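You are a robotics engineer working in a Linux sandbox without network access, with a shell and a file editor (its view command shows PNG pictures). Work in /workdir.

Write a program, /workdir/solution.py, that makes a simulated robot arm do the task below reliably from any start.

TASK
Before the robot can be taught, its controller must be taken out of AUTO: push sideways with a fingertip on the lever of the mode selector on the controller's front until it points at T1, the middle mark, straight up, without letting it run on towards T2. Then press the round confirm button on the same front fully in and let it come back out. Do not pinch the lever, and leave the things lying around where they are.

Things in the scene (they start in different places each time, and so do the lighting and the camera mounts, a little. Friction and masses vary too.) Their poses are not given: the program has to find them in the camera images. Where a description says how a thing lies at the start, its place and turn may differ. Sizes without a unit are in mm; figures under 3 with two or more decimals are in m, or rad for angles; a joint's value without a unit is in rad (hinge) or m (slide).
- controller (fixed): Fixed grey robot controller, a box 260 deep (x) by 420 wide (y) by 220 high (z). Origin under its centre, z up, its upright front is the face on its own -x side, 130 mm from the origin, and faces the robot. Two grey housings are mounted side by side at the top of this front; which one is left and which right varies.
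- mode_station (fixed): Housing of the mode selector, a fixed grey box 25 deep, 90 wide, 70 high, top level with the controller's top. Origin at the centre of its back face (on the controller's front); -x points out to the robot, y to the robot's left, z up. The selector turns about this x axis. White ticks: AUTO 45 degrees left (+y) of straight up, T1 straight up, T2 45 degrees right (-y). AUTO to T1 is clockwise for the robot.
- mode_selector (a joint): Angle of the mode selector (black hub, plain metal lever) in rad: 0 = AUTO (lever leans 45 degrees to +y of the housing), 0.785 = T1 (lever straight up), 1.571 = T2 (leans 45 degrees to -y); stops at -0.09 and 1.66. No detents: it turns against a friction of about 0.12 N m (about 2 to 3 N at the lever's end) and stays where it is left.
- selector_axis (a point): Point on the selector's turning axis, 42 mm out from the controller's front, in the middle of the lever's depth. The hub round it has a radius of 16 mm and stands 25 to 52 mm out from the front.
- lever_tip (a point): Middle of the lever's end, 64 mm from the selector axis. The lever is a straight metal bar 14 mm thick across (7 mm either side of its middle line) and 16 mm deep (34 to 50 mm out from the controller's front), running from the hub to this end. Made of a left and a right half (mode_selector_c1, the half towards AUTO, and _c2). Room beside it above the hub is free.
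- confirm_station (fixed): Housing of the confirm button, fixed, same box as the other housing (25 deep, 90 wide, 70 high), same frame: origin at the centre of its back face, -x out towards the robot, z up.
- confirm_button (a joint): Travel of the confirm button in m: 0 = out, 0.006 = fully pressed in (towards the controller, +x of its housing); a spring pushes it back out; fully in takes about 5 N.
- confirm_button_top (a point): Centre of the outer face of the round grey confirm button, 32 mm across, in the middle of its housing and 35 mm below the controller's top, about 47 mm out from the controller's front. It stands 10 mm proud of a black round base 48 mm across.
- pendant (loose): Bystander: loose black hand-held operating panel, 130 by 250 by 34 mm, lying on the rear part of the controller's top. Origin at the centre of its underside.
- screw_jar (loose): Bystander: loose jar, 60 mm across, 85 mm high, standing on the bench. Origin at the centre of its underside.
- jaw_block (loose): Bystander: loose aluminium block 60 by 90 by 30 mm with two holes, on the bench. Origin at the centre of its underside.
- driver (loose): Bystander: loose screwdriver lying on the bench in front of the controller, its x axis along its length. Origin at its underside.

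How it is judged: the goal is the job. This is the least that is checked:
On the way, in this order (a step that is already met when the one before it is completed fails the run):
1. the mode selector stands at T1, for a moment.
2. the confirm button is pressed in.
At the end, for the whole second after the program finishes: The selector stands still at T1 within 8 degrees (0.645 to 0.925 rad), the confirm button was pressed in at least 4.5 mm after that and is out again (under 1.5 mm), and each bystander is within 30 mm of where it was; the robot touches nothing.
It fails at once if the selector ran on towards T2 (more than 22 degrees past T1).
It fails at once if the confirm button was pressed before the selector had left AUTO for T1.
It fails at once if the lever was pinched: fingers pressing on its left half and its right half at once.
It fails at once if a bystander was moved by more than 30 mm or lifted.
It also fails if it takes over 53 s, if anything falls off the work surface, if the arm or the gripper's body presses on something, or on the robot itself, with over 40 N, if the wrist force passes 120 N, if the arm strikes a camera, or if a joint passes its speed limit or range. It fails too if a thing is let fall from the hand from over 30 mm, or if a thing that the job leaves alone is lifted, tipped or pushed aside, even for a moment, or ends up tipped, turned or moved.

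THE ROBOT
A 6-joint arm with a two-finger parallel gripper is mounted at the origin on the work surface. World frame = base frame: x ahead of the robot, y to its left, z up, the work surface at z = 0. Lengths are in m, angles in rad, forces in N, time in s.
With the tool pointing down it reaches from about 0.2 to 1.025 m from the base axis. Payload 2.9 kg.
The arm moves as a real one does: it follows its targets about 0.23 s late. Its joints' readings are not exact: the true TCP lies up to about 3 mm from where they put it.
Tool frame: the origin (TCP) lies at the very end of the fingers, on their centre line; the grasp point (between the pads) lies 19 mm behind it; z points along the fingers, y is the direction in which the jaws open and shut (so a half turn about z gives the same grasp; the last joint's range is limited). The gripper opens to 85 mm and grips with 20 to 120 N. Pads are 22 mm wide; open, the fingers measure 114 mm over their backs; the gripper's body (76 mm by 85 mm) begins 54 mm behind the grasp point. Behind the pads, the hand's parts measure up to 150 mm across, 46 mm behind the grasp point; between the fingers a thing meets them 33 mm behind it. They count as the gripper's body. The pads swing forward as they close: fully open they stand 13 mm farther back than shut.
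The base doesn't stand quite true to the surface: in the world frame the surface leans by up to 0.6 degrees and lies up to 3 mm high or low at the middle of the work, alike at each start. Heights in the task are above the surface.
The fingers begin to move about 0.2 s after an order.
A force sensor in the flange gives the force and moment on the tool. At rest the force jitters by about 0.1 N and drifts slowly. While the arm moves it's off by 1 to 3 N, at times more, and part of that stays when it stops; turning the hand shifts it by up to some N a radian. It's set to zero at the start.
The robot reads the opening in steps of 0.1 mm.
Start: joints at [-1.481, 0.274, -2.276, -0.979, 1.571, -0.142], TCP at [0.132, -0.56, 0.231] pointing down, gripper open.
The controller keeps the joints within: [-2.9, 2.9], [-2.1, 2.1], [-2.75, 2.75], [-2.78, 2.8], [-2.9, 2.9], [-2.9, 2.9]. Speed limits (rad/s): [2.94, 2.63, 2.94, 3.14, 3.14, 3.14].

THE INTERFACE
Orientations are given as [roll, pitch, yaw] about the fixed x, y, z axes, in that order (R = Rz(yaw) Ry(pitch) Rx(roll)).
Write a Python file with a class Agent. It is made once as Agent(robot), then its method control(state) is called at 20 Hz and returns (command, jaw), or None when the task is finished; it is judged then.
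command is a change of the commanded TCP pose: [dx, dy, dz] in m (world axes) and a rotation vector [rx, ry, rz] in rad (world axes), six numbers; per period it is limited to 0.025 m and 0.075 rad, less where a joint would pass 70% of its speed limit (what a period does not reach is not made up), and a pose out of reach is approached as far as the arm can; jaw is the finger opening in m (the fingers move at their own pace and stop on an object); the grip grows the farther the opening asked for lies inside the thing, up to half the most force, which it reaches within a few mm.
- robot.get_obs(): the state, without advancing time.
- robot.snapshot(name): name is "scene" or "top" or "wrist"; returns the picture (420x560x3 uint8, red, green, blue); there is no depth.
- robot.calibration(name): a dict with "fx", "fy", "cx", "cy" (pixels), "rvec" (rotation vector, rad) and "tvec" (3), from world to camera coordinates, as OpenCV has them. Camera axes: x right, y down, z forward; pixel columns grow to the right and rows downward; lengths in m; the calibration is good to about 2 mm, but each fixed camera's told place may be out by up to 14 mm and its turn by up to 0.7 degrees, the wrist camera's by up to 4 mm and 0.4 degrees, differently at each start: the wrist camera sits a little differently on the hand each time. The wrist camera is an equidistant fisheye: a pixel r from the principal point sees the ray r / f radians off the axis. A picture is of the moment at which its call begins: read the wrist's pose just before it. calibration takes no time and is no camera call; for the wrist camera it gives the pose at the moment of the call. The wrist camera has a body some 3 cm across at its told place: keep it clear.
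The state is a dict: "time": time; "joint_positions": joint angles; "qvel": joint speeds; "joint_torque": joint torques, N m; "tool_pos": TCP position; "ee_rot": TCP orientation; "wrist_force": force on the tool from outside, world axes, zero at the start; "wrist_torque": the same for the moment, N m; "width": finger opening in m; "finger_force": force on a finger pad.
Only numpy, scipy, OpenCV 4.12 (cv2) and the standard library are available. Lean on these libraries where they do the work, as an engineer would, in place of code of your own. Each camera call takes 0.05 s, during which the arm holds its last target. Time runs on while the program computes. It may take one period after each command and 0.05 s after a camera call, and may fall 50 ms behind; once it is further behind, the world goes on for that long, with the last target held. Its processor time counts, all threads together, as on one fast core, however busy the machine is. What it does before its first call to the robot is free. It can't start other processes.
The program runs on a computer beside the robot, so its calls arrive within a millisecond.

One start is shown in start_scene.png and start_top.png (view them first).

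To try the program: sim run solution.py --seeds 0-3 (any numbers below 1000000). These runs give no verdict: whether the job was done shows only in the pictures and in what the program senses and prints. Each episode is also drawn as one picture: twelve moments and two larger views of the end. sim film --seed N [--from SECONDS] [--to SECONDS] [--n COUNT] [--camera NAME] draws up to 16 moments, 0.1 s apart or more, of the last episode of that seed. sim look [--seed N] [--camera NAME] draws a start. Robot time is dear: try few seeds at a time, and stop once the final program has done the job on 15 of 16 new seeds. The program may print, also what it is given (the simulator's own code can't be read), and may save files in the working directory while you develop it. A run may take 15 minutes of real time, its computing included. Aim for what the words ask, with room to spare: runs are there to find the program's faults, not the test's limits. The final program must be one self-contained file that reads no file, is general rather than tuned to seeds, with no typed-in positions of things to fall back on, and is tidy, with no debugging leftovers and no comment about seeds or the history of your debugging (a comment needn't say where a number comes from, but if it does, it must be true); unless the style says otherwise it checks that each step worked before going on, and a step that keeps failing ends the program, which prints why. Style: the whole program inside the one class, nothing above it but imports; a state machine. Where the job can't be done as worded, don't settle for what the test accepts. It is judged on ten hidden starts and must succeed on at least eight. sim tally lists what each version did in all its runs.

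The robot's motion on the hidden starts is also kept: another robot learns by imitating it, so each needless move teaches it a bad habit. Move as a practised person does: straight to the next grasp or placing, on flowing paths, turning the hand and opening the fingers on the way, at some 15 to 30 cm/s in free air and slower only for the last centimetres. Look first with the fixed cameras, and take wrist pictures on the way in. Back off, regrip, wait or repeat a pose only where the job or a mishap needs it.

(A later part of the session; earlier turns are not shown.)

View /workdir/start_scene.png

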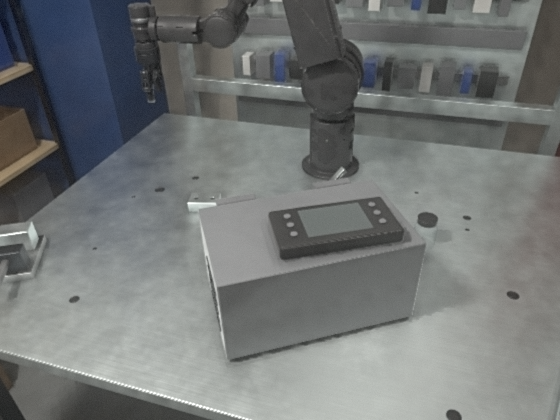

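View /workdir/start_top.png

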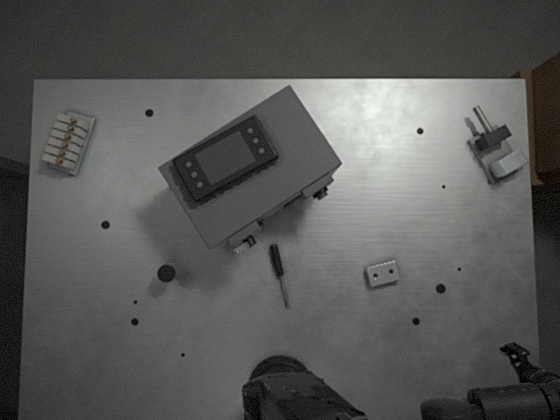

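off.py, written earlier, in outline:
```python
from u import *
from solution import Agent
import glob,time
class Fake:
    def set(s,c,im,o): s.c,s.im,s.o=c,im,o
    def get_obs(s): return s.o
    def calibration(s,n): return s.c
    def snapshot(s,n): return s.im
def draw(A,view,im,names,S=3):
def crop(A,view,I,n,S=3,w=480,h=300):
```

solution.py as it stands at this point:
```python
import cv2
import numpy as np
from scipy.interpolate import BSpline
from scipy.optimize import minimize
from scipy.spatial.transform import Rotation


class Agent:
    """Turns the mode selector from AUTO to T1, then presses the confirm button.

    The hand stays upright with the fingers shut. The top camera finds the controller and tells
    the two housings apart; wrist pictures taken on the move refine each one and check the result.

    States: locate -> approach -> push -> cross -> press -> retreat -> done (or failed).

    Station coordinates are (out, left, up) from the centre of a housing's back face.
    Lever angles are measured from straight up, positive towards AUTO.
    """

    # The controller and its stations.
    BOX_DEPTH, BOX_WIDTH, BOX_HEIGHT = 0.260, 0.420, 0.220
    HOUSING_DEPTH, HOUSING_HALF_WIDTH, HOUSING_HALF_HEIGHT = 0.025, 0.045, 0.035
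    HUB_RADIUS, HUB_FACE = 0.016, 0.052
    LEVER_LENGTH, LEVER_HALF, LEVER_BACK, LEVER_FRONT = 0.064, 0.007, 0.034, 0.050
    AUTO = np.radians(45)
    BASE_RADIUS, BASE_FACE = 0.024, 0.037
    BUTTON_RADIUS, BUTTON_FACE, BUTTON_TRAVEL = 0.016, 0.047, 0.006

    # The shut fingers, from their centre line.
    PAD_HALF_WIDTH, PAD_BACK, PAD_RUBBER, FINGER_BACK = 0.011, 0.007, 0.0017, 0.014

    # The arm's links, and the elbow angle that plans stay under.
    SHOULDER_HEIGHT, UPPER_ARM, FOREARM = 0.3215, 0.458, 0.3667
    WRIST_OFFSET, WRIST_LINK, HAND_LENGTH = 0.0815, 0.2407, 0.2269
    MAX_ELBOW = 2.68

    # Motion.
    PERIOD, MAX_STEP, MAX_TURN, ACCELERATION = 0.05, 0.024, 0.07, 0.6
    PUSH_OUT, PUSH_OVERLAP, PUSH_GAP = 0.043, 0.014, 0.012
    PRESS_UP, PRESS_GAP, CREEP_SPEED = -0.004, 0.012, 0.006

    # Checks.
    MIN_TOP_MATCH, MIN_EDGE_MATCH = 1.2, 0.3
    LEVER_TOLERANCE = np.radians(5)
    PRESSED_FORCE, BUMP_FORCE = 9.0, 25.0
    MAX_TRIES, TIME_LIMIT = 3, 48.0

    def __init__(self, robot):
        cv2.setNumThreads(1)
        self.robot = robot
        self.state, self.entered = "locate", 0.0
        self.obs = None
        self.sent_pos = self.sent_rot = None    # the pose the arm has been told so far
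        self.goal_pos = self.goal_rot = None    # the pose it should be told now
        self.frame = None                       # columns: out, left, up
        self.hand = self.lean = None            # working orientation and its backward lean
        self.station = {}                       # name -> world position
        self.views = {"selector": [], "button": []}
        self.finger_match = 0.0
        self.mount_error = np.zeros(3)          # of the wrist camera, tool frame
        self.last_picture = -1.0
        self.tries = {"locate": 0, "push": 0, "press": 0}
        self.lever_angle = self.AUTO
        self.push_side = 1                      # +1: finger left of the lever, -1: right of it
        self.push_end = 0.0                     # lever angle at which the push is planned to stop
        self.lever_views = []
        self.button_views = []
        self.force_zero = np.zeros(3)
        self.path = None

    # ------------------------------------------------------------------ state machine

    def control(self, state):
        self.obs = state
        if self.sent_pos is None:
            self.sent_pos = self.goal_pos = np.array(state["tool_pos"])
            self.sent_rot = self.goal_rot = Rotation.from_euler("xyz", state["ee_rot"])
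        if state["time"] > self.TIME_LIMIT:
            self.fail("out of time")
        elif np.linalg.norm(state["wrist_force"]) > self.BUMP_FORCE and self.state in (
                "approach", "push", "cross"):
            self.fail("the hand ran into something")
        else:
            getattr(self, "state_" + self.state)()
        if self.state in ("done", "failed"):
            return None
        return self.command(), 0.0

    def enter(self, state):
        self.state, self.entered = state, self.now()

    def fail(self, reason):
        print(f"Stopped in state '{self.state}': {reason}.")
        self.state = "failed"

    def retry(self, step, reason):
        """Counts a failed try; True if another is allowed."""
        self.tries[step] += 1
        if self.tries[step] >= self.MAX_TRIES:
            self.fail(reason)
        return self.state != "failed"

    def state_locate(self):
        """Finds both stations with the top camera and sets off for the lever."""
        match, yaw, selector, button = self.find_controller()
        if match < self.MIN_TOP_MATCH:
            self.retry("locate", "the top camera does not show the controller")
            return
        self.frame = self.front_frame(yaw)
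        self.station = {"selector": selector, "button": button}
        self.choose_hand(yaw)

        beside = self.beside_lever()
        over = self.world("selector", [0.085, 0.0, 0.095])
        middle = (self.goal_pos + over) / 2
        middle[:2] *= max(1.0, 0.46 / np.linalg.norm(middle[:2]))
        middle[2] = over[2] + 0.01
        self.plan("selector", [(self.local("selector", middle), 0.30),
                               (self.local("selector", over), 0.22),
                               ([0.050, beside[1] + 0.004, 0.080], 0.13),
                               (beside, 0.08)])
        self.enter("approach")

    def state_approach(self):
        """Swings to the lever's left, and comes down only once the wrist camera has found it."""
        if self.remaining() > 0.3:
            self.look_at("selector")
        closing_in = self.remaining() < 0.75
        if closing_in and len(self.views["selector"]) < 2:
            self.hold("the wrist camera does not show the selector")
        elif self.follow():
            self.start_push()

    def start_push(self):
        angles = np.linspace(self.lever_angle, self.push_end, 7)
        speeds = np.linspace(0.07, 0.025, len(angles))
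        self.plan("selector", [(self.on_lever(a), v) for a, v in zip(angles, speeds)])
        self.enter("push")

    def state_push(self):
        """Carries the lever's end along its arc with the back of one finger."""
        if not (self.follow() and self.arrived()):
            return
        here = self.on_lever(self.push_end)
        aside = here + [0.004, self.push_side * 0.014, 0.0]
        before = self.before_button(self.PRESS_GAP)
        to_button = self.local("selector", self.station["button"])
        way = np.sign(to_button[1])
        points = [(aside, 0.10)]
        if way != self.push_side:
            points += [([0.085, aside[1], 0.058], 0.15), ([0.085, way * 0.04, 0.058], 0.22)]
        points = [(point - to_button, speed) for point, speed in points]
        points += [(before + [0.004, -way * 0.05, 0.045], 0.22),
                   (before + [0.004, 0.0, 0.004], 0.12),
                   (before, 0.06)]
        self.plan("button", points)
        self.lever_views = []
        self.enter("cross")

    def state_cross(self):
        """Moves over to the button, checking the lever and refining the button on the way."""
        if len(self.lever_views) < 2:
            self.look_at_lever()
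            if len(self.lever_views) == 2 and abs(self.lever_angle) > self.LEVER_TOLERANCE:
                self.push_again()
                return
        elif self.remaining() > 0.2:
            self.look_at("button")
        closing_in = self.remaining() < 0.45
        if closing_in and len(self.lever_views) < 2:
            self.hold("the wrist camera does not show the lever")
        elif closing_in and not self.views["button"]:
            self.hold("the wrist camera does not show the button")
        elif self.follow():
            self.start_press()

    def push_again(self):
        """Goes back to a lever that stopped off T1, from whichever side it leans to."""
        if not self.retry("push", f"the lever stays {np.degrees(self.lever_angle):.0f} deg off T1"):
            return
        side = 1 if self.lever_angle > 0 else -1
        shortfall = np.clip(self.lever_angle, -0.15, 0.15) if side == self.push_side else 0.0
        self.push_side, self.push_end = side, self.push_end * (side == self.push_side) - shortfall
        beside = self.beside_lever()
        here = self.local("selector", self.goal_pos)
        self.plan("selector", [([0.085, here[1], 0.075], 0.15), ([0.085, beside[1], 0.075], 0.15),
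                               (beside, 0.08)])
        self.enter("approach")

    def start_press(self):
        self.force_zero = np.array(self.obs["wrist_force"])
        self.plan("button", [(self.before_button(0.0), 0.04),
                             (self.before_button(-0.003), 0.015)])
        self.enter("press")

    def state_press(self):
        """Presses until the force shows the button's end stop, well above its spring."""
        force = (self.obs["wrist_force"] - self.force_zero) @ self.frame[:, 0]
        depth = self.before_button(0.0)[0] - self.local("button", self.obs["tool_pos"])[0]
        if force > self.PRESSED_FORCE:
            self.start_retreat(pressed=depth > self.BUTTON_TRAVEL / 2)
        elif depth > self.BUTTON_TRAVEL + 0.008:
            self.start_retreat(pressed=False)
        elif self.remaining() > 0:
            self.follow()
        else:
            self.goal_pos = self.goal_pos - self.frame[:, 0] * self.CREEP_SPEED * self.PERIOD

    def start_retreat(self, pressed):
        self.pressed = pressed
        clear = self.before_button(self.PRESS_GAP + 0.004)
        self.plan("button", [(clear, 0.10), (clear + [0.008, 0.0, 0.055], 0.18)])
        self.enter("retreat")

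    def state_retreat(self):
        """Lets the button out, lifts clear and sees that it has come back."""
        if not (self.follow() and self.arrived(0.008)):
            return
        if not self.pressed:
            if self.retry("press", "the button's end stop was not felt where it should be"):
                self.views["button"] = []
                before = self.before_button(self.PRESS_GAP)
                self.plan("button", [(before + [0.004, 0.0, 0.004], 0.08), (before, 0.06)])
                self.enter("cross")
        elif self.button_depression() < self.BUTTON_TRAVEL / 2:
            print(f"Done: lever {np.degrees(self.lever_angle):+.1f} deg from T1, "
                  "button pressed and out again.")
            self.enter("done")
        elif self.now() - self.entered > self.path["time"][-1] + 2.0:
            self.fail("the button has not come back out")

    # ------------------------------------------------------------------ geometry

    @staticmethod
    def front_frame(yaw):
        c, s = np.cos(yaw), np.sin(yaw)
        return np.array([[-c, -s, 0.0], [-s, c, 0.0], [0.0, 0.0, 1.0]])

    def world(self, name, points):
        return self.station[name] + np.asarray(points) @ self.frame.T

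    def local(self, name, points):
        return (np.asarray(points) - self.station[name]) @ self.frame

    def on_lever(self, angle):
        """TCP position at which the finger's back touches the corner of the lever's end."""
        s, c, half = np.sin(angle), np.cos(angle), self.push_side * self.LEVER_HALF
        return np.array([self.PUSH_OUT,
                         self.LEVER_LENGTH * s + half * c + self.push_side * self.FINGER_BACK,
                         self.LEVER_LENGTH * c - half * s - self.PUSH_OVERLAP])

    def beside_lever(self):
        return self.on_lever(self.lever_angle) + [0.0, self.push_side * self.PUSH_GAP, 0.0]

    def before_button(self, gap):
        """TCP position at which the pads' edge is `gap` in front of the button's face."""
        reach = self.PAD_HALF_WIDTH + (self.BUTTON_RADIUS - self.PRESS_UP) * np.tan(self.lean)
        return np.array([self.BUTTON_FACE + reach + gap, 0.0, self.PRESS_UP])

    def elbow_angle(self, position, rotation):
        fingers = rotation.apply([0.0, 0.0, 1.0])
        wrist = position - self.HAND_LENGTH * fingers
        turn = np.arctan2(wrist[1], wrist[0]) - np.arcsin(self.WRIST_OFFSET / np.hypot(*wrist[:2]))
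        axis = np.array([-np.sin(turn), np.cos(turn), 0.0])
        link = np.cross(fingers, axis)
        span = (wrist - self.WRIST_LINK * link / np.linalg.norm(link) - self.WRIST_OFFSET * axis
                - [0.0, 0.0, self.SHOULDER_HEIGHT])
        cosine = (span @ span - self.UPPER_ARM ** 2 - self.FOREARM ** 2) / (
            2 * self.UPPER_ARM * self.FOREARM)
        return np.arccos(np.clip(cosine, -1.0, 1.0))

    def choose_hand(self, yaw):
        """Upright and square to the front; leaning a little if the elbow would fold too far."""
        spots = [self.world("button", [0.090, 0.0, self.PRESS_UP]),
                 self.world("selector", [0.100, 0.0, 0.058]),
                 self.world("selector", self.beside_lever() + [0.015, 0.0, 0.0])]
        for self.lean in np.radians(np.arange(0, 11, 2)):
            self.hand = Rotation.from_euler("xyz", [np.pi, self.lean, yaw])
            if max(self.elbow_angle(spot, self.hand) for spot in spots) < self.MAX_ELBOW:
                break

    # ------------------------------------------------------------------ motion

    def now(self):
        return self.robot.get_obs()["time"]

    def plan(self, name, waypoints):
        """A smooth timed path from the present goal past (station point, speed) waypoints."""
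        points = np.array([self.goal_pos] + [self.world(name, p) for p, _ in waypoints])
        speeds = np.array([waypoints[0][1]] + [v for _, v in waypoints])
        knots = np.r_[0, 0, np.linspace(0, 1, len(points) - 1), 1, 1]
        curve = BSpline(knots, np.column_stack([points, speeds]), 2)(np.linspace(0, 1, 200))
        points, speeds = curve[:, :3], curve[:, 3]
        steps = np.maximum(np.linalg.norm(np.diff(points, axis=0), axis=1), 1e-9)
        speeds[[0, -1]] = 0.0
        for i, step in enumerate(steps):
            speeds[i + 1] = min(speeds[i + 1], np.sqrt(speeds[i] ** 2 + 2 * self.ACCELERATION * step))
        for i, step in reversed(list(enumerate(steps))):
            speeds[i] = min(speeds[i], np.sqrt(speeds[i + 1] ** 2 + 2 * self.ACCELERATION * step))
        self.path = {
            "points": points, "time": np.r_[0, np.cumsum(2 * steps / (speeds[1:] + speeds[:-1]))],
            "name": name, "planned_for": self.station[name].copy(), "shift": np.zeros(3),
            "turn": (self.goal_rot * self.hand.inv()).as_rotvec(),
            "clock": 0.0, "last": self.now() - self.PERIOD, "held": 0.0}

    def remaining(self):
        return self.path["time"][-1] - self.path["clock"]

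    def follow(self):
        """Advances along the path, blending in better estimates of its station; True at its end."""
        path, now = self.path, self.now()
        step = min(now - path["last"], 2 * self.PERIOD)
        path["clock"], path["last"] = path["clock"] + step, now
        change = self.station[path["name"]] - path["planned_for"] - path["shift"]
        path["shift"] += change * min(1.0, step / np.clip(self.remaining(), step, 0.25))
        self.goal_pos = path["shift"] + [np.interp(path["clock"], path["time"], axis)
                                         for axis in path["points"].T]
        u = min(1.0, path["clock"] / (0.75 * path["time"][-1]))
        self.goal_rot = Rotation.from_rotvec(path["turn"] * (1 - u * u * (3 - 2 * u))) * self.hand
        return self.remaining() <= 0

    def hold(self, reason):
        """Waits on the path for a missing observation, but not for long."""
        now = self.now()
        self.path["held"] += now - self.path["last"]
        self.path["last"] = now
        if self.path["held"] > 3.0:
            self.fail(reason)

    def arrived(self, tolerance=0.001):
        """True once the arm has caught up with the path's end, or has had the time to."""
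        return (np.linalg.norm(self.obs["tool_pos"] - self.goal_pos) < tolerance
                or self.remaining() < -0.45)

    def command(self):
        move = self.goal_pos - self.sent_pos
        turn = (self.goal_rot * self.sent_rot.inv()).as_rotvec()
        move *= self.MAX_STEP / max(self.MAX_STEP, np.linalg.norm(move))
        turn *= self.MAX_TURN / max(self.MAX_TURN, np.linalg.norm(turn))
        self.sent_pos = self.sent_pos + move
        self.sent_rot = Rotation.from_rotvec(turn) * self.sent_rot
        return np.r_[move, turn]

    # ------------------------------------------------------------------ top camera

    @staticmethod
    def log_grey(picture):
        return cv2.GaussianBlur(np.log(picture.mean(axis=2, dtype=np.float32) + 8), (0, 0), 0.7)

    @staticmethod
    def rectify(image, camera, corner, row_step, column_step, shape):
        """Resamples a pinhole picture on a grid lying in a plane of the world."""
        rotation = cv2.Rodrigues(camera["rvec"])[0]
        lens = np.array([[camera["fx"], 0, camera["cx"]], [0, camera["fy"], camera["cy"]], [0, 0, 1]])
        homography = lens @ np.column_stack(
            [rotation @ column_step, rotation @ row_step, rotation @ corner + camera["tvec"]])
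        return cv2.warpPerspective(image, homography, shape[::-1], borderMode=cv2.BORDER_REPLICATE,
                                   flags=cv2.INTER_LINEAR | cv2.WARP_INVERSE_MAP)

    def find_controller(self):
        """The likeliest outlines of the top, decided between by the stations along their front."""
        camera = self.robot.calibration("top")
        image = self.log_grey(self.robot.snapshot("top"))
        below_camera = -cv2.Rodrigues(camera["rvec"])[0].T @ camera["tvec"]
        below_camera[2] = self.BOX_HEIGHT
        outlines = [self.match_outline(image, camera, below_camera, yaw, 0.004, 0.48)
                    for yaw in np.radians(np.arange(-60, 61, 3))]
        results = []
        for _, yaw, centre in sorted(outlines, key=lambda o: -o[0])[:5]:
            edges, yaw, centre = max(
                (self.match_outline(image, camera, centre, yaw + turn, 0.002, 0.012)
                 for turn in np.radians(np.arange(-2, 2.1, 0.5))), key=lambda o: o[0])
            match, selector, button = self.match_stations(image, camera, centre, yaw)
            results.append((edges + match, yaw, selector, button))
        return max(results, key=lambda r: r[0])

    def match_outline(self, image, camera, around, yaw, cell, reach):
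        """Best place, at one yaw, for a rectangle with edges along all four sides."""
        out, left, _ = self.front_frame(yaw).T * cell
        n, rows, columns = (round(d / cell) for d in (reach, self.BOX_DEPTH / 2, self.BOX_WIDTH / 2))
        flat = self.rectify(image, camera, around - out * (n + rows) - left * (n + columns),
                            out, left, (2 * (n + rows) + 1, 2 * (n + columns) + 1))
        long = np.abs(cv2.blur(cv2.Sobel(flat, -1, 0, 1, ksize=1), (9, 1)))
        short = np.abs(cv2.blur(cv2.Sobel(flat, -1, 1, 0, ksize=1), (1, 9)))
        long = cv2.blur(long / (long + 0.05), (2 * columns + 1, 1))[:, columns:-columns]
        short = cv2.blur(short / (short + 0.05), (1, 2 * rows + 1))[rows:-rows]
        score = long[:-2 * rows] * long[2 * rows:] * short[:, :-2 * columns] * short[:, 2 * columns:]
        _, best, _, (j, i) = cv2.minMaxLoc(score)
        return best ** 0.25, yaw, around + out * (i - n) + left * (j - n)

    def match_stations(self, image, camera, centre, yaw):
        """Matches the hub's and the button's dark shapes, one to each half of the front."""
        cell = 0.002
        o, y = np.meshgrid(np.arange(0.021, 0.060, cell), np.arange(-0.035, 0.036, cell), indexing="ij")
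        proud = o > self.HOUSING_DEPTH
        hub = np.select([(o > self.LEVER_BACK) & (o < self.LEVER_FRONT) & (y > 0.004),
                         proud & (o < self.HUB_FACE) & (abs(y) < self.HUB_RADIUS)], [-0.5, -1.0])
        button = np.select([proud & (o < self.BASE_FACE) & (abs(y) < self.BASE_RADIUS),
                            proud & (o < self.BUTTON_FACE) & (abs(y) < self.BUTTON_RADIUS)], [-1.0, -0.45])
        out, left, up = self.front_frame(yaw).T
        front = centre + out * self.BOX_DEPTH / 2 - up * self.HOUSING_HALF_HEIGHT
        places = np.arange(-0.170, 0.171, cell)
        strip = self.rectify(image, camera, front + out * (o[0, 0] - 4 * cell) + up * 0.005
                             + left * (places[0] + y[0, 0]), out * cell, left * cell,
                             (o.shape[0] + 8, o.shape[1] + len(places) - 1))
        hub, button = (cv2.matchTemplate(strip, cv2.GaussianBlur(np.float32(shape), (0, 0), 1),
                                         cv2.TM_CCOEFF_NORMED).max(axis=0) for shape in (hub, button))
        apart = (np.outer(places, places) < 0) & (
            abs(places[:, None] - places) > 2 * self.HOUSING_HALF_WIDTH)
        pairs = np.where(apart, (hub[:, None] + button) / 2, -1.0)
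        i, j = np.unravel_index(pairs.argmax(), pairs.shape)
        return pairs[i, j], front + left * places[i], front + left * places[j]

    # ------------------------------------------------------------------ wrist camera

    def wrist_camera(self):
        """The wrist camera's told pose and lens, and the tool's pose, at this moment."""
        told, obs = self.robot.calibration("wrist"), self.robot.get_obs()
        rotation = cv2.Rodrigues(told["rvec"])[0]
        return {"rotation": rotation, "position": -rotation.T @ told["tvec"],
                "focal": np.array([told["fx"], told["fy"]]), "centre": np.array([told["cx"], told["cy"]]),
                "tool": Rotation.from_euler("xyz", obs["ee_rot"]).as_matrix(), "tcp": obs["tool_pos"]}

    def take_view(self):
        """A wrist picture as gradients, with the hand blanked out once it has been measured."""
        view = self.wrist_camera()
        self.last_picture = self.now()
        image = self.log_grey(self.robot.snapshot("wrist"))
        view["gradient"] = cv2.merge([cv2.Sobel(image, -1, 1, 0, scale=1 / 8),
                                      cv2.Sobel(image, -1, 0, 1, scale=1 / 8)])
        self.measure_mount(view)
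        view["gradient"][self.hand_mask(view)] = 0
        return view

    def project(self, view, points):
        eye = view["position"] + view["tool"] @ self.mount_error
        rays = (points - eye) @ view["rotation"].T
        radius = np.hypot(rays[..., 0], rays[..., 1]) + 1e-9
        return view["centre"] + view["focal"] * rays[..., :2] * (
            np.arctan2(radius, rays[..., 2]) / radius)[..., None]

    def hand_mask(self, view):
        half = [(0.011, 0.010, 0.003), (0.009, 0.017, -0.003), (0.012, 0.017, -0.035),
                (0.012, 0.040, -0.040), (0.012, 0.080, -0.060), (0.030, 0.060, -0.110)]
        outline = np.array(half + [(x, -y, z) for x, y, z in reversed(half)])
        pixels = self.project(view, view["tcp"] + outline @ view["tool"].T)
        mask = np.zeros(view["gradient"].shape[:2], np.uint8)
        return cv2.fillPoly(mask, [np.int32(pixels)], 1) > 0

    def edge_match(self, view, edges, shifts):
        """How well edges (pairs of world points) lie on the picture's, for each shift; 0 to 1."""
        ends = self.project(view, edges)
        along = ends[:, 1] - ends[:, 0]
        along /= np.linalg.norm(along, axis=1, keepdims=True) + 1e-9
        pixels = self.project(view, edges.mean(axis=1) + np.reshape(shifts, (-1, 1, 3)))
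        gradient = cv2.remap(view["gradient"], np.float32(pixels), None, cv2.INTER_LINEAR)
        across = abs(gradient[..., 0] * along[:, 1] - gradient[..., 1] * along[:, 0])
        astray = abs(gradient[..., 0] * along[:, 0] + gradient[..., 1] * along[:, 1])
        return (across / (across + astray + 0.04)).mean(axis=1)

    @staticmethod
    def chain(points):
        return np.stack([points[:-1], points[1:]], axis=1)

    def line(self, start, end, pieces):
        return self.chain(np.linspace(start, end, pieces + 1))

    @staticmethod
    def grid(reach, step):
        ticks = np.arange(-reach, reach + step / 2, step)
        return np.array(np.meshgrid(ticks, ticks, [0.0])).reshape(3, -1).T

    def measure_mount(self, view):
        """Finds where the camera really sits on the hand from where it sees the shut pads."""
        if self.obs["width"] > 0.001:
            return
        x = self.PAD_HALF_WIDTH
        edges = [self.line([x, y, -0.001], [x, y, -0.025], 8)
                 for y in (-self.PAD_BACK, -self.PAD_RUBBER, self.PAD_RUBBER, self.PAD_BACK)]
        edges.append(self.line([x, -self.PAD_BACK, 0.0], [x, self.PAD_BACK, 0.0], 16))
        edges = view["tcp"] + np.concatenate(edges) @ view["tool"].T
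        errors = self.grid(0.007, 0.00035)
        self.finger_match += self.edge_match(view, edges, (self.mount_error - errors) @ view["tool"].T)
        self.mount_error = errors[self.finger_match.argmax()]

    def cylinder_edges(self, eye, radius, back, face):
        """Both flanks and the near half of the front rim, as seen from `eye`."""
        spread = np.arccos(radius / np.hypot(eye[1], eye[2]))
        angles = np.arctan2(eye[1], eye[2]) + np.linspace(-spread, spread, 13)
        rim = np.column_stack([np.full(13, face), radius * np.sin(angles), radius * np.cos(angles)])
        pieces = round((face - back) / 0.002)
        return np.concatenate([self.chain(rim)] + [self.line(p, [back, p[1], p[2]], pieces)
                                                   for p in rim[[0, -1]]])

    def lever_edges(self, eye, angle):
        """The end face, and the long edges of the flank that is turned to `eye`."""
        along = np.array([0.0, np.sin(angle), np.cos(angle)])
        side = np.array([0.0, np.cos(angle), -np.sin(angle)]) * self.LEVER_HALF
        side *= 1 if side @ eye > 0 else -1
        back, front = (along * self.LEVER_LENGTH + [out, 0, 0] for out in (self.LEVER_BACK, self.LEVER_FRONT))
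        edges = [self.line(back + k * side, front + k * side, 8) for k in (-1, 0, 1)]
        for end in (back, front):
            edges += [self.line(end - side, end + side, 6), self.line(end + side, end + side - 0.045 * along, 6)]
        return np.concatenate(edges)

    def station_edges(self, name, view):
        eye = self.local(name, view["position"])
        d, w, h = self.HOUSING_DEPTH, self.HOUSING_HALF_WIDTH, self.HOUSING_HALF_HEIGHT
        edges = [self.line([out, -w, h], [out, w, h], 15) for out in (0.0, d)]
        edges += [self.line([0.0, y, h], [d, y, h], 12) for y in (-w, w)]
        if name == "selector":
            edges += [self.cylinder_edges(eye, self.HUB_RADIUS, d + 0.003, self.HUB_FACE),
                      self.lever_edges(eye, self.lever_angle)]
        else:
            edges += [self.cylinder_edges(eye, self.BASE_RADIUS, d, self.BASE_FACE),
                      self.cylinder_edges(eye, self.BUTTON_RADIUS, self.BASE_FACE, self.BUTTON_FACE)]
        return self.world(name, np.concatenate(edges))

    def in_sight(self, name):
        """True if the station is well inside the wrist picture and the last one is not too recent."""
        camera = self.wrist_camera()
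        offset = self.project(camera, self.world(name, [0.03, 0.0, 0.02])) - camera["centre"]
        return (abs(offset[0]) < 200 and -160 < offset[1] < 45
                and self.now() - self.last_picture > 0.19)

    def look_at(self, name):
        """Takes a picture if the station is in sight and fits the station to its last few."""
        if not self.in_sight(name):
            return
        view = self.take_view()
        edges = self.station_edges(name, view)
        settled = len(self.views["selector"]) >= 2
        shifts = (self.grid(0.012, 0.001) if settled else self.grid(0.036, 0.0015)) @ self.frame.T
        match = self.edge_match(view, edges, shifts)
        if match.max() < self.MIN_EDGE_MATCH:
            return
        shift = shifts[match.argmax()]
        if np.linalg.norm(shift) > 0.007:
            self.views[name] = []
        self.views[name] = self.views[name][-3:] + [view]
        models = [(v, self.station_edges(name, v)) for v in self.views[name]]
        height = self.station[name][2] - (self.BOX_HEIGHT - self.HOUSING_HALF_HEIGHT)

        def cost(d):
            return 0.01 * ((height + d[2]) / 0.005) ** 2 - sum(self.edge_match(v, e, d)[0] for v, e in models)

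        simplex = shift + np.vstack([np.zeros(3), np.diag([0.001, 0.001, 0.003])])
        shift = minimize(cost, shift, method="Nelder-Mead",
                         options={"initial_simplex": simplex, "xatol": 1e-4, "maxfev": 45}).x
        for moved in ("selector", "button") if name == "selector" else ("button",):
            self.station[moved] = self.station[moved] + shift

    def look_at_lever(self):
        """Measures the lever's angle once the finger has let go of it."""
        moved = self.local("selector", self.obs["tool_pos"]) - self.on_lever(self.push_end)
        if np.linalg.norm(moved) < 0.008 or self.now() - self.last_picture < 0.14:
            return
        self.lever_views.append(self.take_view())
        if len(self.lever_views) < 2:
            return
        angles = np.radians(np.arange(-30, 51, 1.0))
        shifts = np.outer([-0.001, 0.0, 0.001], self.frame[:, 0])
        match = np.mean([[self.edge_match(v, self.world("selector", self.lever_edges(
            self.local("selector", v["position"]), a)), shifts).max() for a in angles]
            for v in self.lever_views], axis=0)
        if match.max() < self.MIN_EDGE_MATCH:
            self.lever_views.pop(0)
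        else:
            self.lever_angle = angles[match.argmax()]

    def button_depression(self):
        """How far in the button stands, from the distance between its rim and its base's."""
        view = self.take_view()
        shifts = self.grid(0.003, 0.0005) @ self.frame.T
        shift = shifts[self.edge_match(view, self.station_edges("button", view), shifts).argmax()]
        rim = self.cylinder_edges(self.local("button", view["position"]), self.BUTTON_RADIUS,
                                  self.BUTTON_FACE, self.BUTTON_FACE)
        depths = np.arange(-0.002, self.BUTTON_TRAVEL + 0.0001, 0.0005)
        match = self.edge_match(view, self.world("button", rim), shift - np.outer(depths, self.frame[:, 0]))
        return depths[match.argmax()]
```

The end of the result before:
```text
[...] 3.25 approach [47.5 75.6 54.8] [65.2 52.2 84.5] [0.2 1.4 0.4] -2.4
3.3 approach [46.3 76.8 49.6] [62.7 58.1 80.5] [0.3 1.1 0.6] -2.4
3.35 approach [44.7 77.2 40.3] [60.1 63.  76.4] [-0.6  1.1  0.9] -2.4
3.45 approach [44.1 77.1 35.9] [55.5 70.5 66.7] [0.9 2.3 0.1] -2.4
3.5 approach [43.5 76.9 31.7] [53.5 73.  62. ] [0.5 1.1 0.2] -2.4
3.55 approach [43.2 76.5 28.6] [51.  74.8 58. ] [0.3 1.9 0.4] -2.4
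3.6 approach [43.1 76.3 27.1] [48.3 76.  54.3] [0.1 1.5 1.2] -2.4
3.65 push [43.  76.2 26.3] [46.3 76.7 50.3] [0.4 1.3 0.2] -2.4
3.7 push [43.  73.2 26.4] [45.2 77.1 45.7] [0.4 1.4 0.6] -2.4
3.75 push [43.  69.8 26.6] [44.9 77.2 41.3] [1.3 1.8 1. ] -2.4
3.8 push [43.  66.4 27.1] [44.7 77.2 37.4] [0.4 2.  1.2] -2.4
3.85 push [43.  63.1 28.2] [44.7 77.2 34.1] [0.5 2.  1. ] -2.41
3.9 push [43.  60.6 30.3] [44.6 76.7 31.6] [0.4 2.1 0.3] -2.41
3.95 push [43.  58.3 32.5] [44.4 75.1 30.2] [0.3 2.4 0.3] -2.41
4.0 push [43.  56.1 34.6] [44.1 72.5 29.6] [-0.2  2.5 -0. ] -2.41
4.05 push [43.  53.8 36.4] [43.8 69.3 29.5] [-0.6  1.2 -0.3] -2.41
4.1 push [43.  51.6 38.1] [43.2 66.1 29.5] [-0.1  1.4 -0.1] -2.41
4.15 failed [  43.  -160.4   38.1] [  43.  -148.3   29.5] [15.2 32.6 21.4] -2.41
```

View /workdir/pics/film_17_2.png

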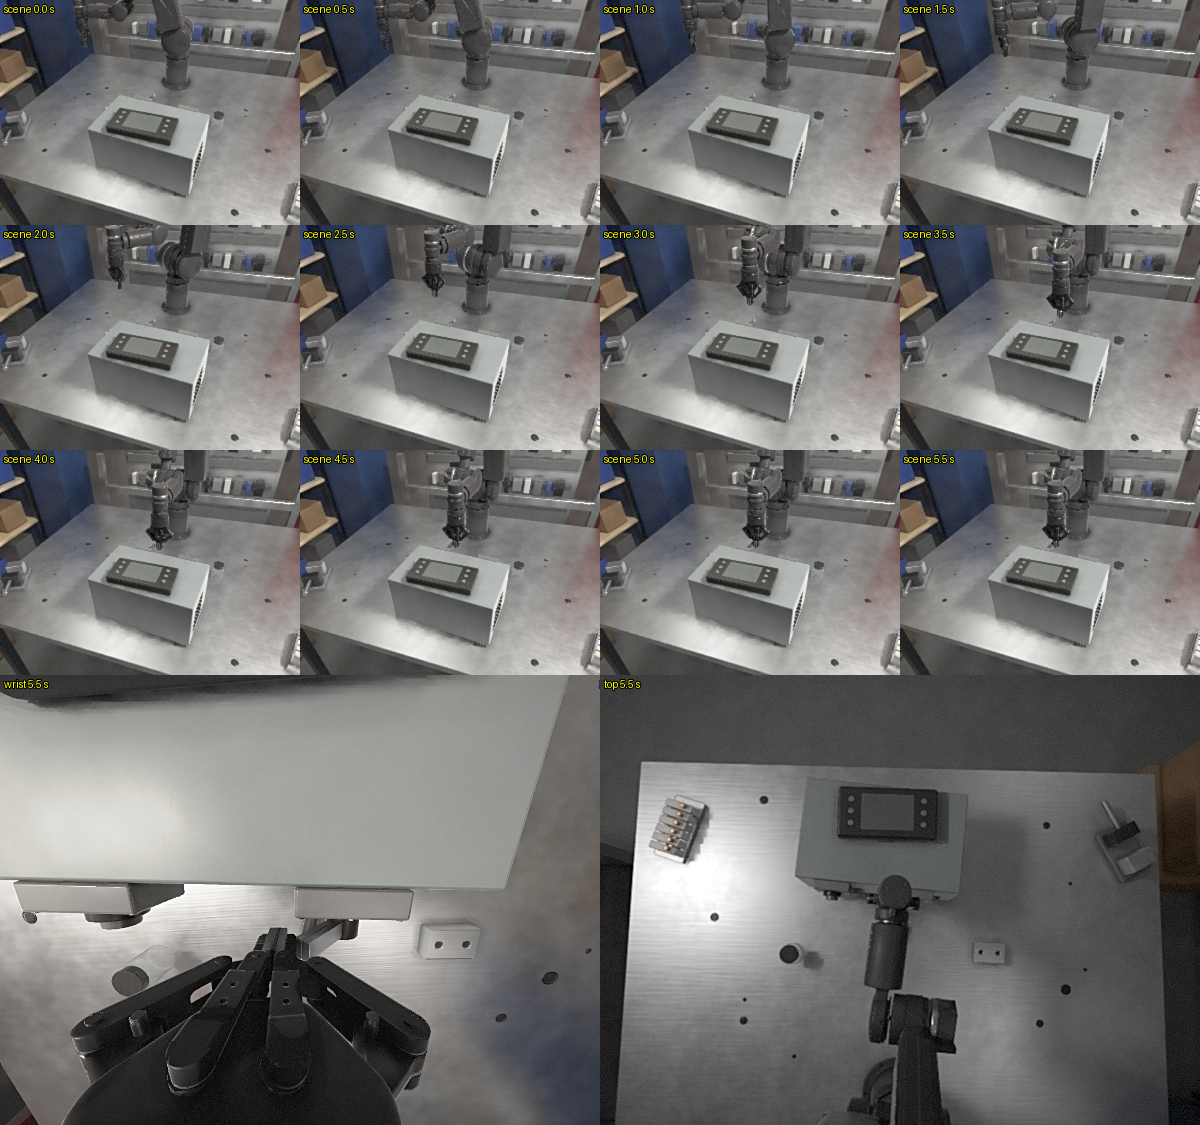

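```bash
cd /workdir; python3 - <<'E'
s=open('solution.py').read()
def R(a,b):
    global s
    assert s.count(a)==1,a
    s=s.replace(a,b)
R('''    The hand stays upright with the fingers shut. The top camera finds the controller and tells
    the two housings apart; wrist pictures taken on the move refine each one and check the result.
''','''    The hand points down with the fingers shut. The top camera finds the controller and tells
    the two housings apart; wrist pictures taken on the move refine each one and check the result.
''')
R('0.011, 0.007, 0.0017, 0.014','0.011, 0.007, 0.0017, 0.0145')
R('''    PRESS_UP, PRESS_GAP, CREEP_SPEED = -0.004, 0.012, 0.006
''','''    ROLL_SHARE = 0.5    # the hand leans with the lever by this share, or friction would jam it
    PRESS_UP, PRESS_GAP, CREEP_SPEED = -0.004, 0.012, 0.004
''')
R('PRESSED_FORCE, BUMP_FORCE = 9.0, 25.0','PRESSED_FORCE, BUMP_FORCE = 8.0, 30.0')
R('''        self.frame = None  ''','''        self.roll = 0.0                         # of the hand, towards the left
        self.frame = None  ''')
R('''        self.button_views = []
''','''        self.pressed = False
''')
R('''        beside = self.beside_lever()
        over =''','''        over =''')
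R('''(self.local("selector", over), 0.22),
                               ([0.050, beside[1] + 0.004, 0.080], 0.13),
                               (beside, 0.08)])
        self.enter("approach")
''','''(self.local("selector", over), 0.22)] + self.way_down())
        self.enter("approach")

    def way_down(self):
        """The last waypoints of an approach: along the fingers to the lever's side."""
        beside, roll = self.beside_lever(), self.ROLL_SHARE * self.lever_angle
        above = beside + [0.006, 0.0, 0.0] + 0.065 * np.array([0.0, 0.5 * np.sin(roll), 1.0])
        return [(above, 0.15, 0.8 * roll), (beside, 0.08, roll)]
''')
R('closing_in = self.remaining() < 0.75','closing_in = self.remaining() < 0.85')
R('''[(self.on_lever(a), v) for a, v in zip(angles, speeds)])''','''[(self.on_lever(angle), speed, self.ROLL_SHARE * angle)
                               for angle, speed in zip(angles, speeds)])''')
R('np.linspace(0.07, 0.025, len(angles))','np.linspace(0.055, 0.03, len(angles))')
R('''        elif self.remaining() > 0.2:
            self.look_at("button")''','''        else:
            self.look_at("button")''')
R('''        beside = self.beside_lever()
        here = self.local("selector", self.goal_pos)
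        self.plan("selector", [([0.085, here[1], 0.075], 0.15), ([0.085, beside[1], 0.075], 0.15),
                               (beside, 0.08)])
''','''        here = self.local("selector", self.goal_pos)
        self.plan("selector", [([0.075, here[1], 0.100], 0.15)] + self.way_down())
''')
R('''(self.before_button(-0.003), 0.015)''','''(self.before_button(-0.004), 0.012)''')
R('''pressed=depth > self.BUTTON_TRAVEL / 2)''','''pressed=abs(depth - self.BUTTON_TRAVEL) < 0.0035)''')
R('''        clear = self.before_button(self.PRESS_GAP + 0.004)
        self.plan("button", [(clear, 0.10), (clear + [0.008, 0.0, 0.055], 0.18)])''','''        clear = self.before_button(self.PRESS_GAP + 0.004)
        self.plan("button", [(self.before_button(0.0), 0.10), (clear, 0.12),
                             (clear + [0.008, 0.0, 0.055], 0.18)])''')
a=s.index('    def on_lever');b=s.index('    def before_button')
s=s[:a]+'''    @staticmethod
    def bar_axes(angle):
        """Unit vectors along, and to the left of, a bar that leans by `angle`."""
        s, c = np.sin(angle), np.cos(angle)
        return np.array([0.0, s, c]), np.array([0.0, c, -s])

    def on_lever(self, angle):
        """TCP position at which the finger's back touches the corner of the lever's end."""
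        along, across = self.bar_axes(angle)
        corner = along * self.LEVER_LENGTH + across * self.push_side * self.LEVER_HALF
        along, across = self.bar_axes(self.ROLL_SHARE * angle)
        return (corner + across * self.push_side * self.FINGER_BACK - along * self.PUSH_OVERLAP
                + [self.PUSH_OUT, 0.0, 0.0])

    def beside_lever(self):
        across = self.bar_axes(self.lever_angle)[1]
        return self.on_lever(self.lever_angle) + across * self.push_side * self.PUSH_GAP

    def rolled_hand(self, roll):
        return Rotation.from_rotvec(self.frame[:, 0] * roll) * self.hand

'''+s[b:]
R('''        spots = [self.world("button", [0.090, 0.0, self.PRESS_UP]),
                 self.world("selector", [0.100, 0.0, 0.058]),
                 self.world("selector", self.beside_lever() + [0.015, 0.0, 0.0])]
''','''        spots = [(self.world("button", [0.090, 0.0, self.PRESS_UP]), 0.0),
                 (self.world("selector", [0.100, 0.0, 0.058]), 0.0),
                 (self.world("selector", self.beside_lever() + [0.015, 0.0, 0.0]),
                  self.ROLL_SHARE * self.AUTO)]
''')
R('''            if max(self.elbow_angle(spot, self.hand) for spot in spots) < self.MAX_ELBOW:''','''            if all(self.elbow_angle(spot, self.rolled_hand(roll)) < self.MAX_ELBOW
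                   for spot, roll in spots):''')
R('''(station point, speed) waypoints."""
        points = np.array([self.goal_pos] + [self.world(name, p) for p, _ in waypoints])
        speeds = np.array([waypoints[0][1]] + [v for _, v in waypoints])
        knots = np.r_[0, 0, np.linspace(0, 1, len(points) - 1), 1, 1]
        curve = BSpline(knots, np.column_stack([points, speeds]), 2)(np.linspace(0, 1, 200))
        points, speeds = curve[:, :3], curve[:, 3]
''','''waypoints.

        Each waypoint is (station point, speed) or (station point, speed, roll of the hand).
        """
        rows = [np.r_[self.goal_pos, waypoints[0][1], self.roll]]
        rows += [np.r_[self.world(name, point), speed, sum(roll)] for point, speed, *roll in waypoints]
        knots = np.r_[0, 0, np.linspace(0, 1, len(rows) - 1), 1, 1]
        curve = BSpline(knots, np.array(rows), 2)(np.linspace(0, 1, 200))
        points, speeds, rolls = curve[:, :3], curve[:, 3], curve[:, 4]
''')
R('''            "points": points, "time": np.r_''','''            "points": points, "rolls": rolls,
            "time": np.r_''')
R('(self.goal_rot * self.hand.inv())','(self.goal_rot * self.rolled_hand(self.roll).inv())')
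R('''        self.goal_rot = Rotation.from_rotvec(path["turn"] * (1 - u * u * (3 - 2 * u))) * self.hand
''','''        self.roll = np.interp(path["clock"], path["time"], path["rolls"])
        self.goal_rot = (Rotation.from_rotvec(path["turn"] * (1 - u * u * (3 - 2 * u)))
                         * self.rolled_hand(self.roll))
''')
R('''        rays = (points - eye) @ view["rotation"].T
        radius = np.hypot(rays[..., 0], rays[..., 1]) + 1e-9
        return view["centre"] + view["focal"] * rays[..., :2] * (
            np.arctan2(radius, rays[..., 2]) / radius)[..., None]
''','''        rays = np.float32((points - eye).reshape(-1, 3) @ view["rotation"].T).reshape(points.shape)
        x, y, z = np.moveaxis(rays, -1, 0)
        radius = np.sqrt(x * x + y * y) + 1e-9
        scale = np.arctan2(radius, z) / radius
        return np.stack([x * scale, y * scale], axis=-1) * view["focal"] + view["centre"]
''')
R('''"focal": np.array([told["fx"], told["fy"]]), "centre": np.array([told["cx"], told["cy"]]),''','''"focal": np.float32([told["fx"], told["fy"]]),
                "centre": np.float32([told["cx"], told["cy"]]),''')
R('np.float32(pixels), None','pixels, None')
R('''        along = np.array([0.0, np.sin(angle), np.cos(angle)])
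        side = np.array([0.0, np.cos(angle), -np.sin(angle)]) * self.LEVER_HALF
        side *= 1 if side @ eye > 0 else -1
''','''        along, side = self.bar_axes(angle)
        side *= np.copysign(self.LEVER_HALF, side @ eye)
''')
R('''        d, w, h = self.HOUSING_DEPTH, self.HOUSING_HALF_WIDTH, self.HOUSING_HALF_HEIGHT
''','''        d = self.HOUSING_DEPTH
        w, h = self.HOUSING_HALF_WIDTH - self.BEVEL, self.HOUSING_HALF_HEIGHT - self.BEVEL
''')
R('''    HUB_RADIUS, HUB''','''    BEVEL = 0.0006      # rounded edges show this far inside the nominal box
    HUB_RADIUS, HUB''')
R('''            edges += [self.cylinder_edges(eye, self.HUB_RADIUS, d + 0.003, self.HUB_FACE),
                      self.lever_edges(eye, self.lever_angle)]''','''            edges += [self.cylinder_edges(eye, self.HUB_RADIUS, d + 0.003, self.HUB_FACE)]''')
R('''        height = self.station[name][2] - (self.BOX_HEIGHT - self.HOUSING_HALF_HEIGHT)
''','''        height = self.station[name][2] - (self.station["selector"][2] if name == "button"
                                          else self.BOX_HEIGHT - self.HOUSING_HALF_HEIGHT)
''')
open('solution.py','w').write(s)
E
cat > replay.py <<'E'
from off import *
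import sys
for f in sorted(glob.glob(sys.argv[1])):
    d=load(f);F=Fake();p=d['pics'][0];F.set(p['cal'],p['im'],p['obs']);A=Agent(F);A.control(p['obs']);S=d['log'][-1]['station'];print(f)
    for p in d['pics'][1:]:
        F.set(p['cal'],p['im'],p['obs']);A.obs=p['obs'];A.last_picture=-1
        n='selector' if p['state']=='approach' else 'button'
        if p['state']=='retreat': print('  dep',A.button_depression());continue
        if n=='button' and p['after']['nv']['button']==0: continue
        t=time.process_time();A.look_at(n);t=time.process_time()-t
        A.obs=dict(p['obs'],width=1);v=A.take_view();g=A.grid(.04,.0015);m=A.edge_match(v,A.station_edges(n,v),g@A.frame.T)
        print('  ',n,len(A.views[n]),((A.station[n]-S[n])@A.frame*1e3).round(1),m.max().round(2),m[np.linalg.norm(g,axis=1)>.007].max().round(2),round(t,3))
E
OMP_NUM_THREADS=1 python3 replay.py 'd2/*'
```

```text
d2/524_574.pkl
   selector 1 [-2.1  0.1  0.5] 0.54 0.37 0.07
   selector 2 [-2.   0.3 -0. ] 0.56 0.37 0.056
   selector 3 [-1.   0.7 -0.9] 0.57 0.37 0.071
   selector 4 [-0.1  0.6 -1.1] 0.55 0.34 0.047
   selector 4 [-0.5 -0.4  1.5] 0.6 0.37 0.077
   selector 4 [ 0.1 -0.1  1.4] 0.6 0.34 0.08
   button 1 [-1.9  1.7  3. ] 0.53 0.33 0.049
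   button 2 [-1.8  1.5  2.8] 0.5 0.34 0.062
   button 3 [-1.8 -0.1  2.9] 0.5 0.27 0.067
   button 4 [-1.9 -0.2  4.3] 0.51 0.27 0.078
   button 4 [-1.2 -0.3  3.9] 0.54 0.28 0.062
   button 4 [-0.4 -0.2  2.3] 0.51 0.27 0.05
  dep 0.0
d2/659_461.pkl
   selector 1 [-1.5 -0.3  3. ] 0.52 0.37 0.068
   selector 2 [-2.8  0.5 -0.3] 0.56 0.42 0.061
   selector 3 [-0.6  0.7 -0.5] 0.62 0.4 0.05
   selector 4 [0.3 0.3 1.1] 0.62 0.4 0.057
   selector 4 [0.2 0.1 1.4] 0.66 0.4 0.079
d2/712_710.pkl
   selector 1 [-1.9 -2.4  9.1] 0.55 0.48 0.05
   selector 2 [-2.1 -1.2  7.9] 0.55 0.46 0.08
   selector 3 [-1.9 -0.5  7.4] 0.52 0.41 0.051
   selector 4 [-1.9  0.4  6.7] 0.49 0.38 0.063
   selector 4 [-0.9 -0.4  1.4] 0.53 0.34 0.112
   selector 4 [ 0.9  0.5 -0.7] 0.52 0.35 0.072
```

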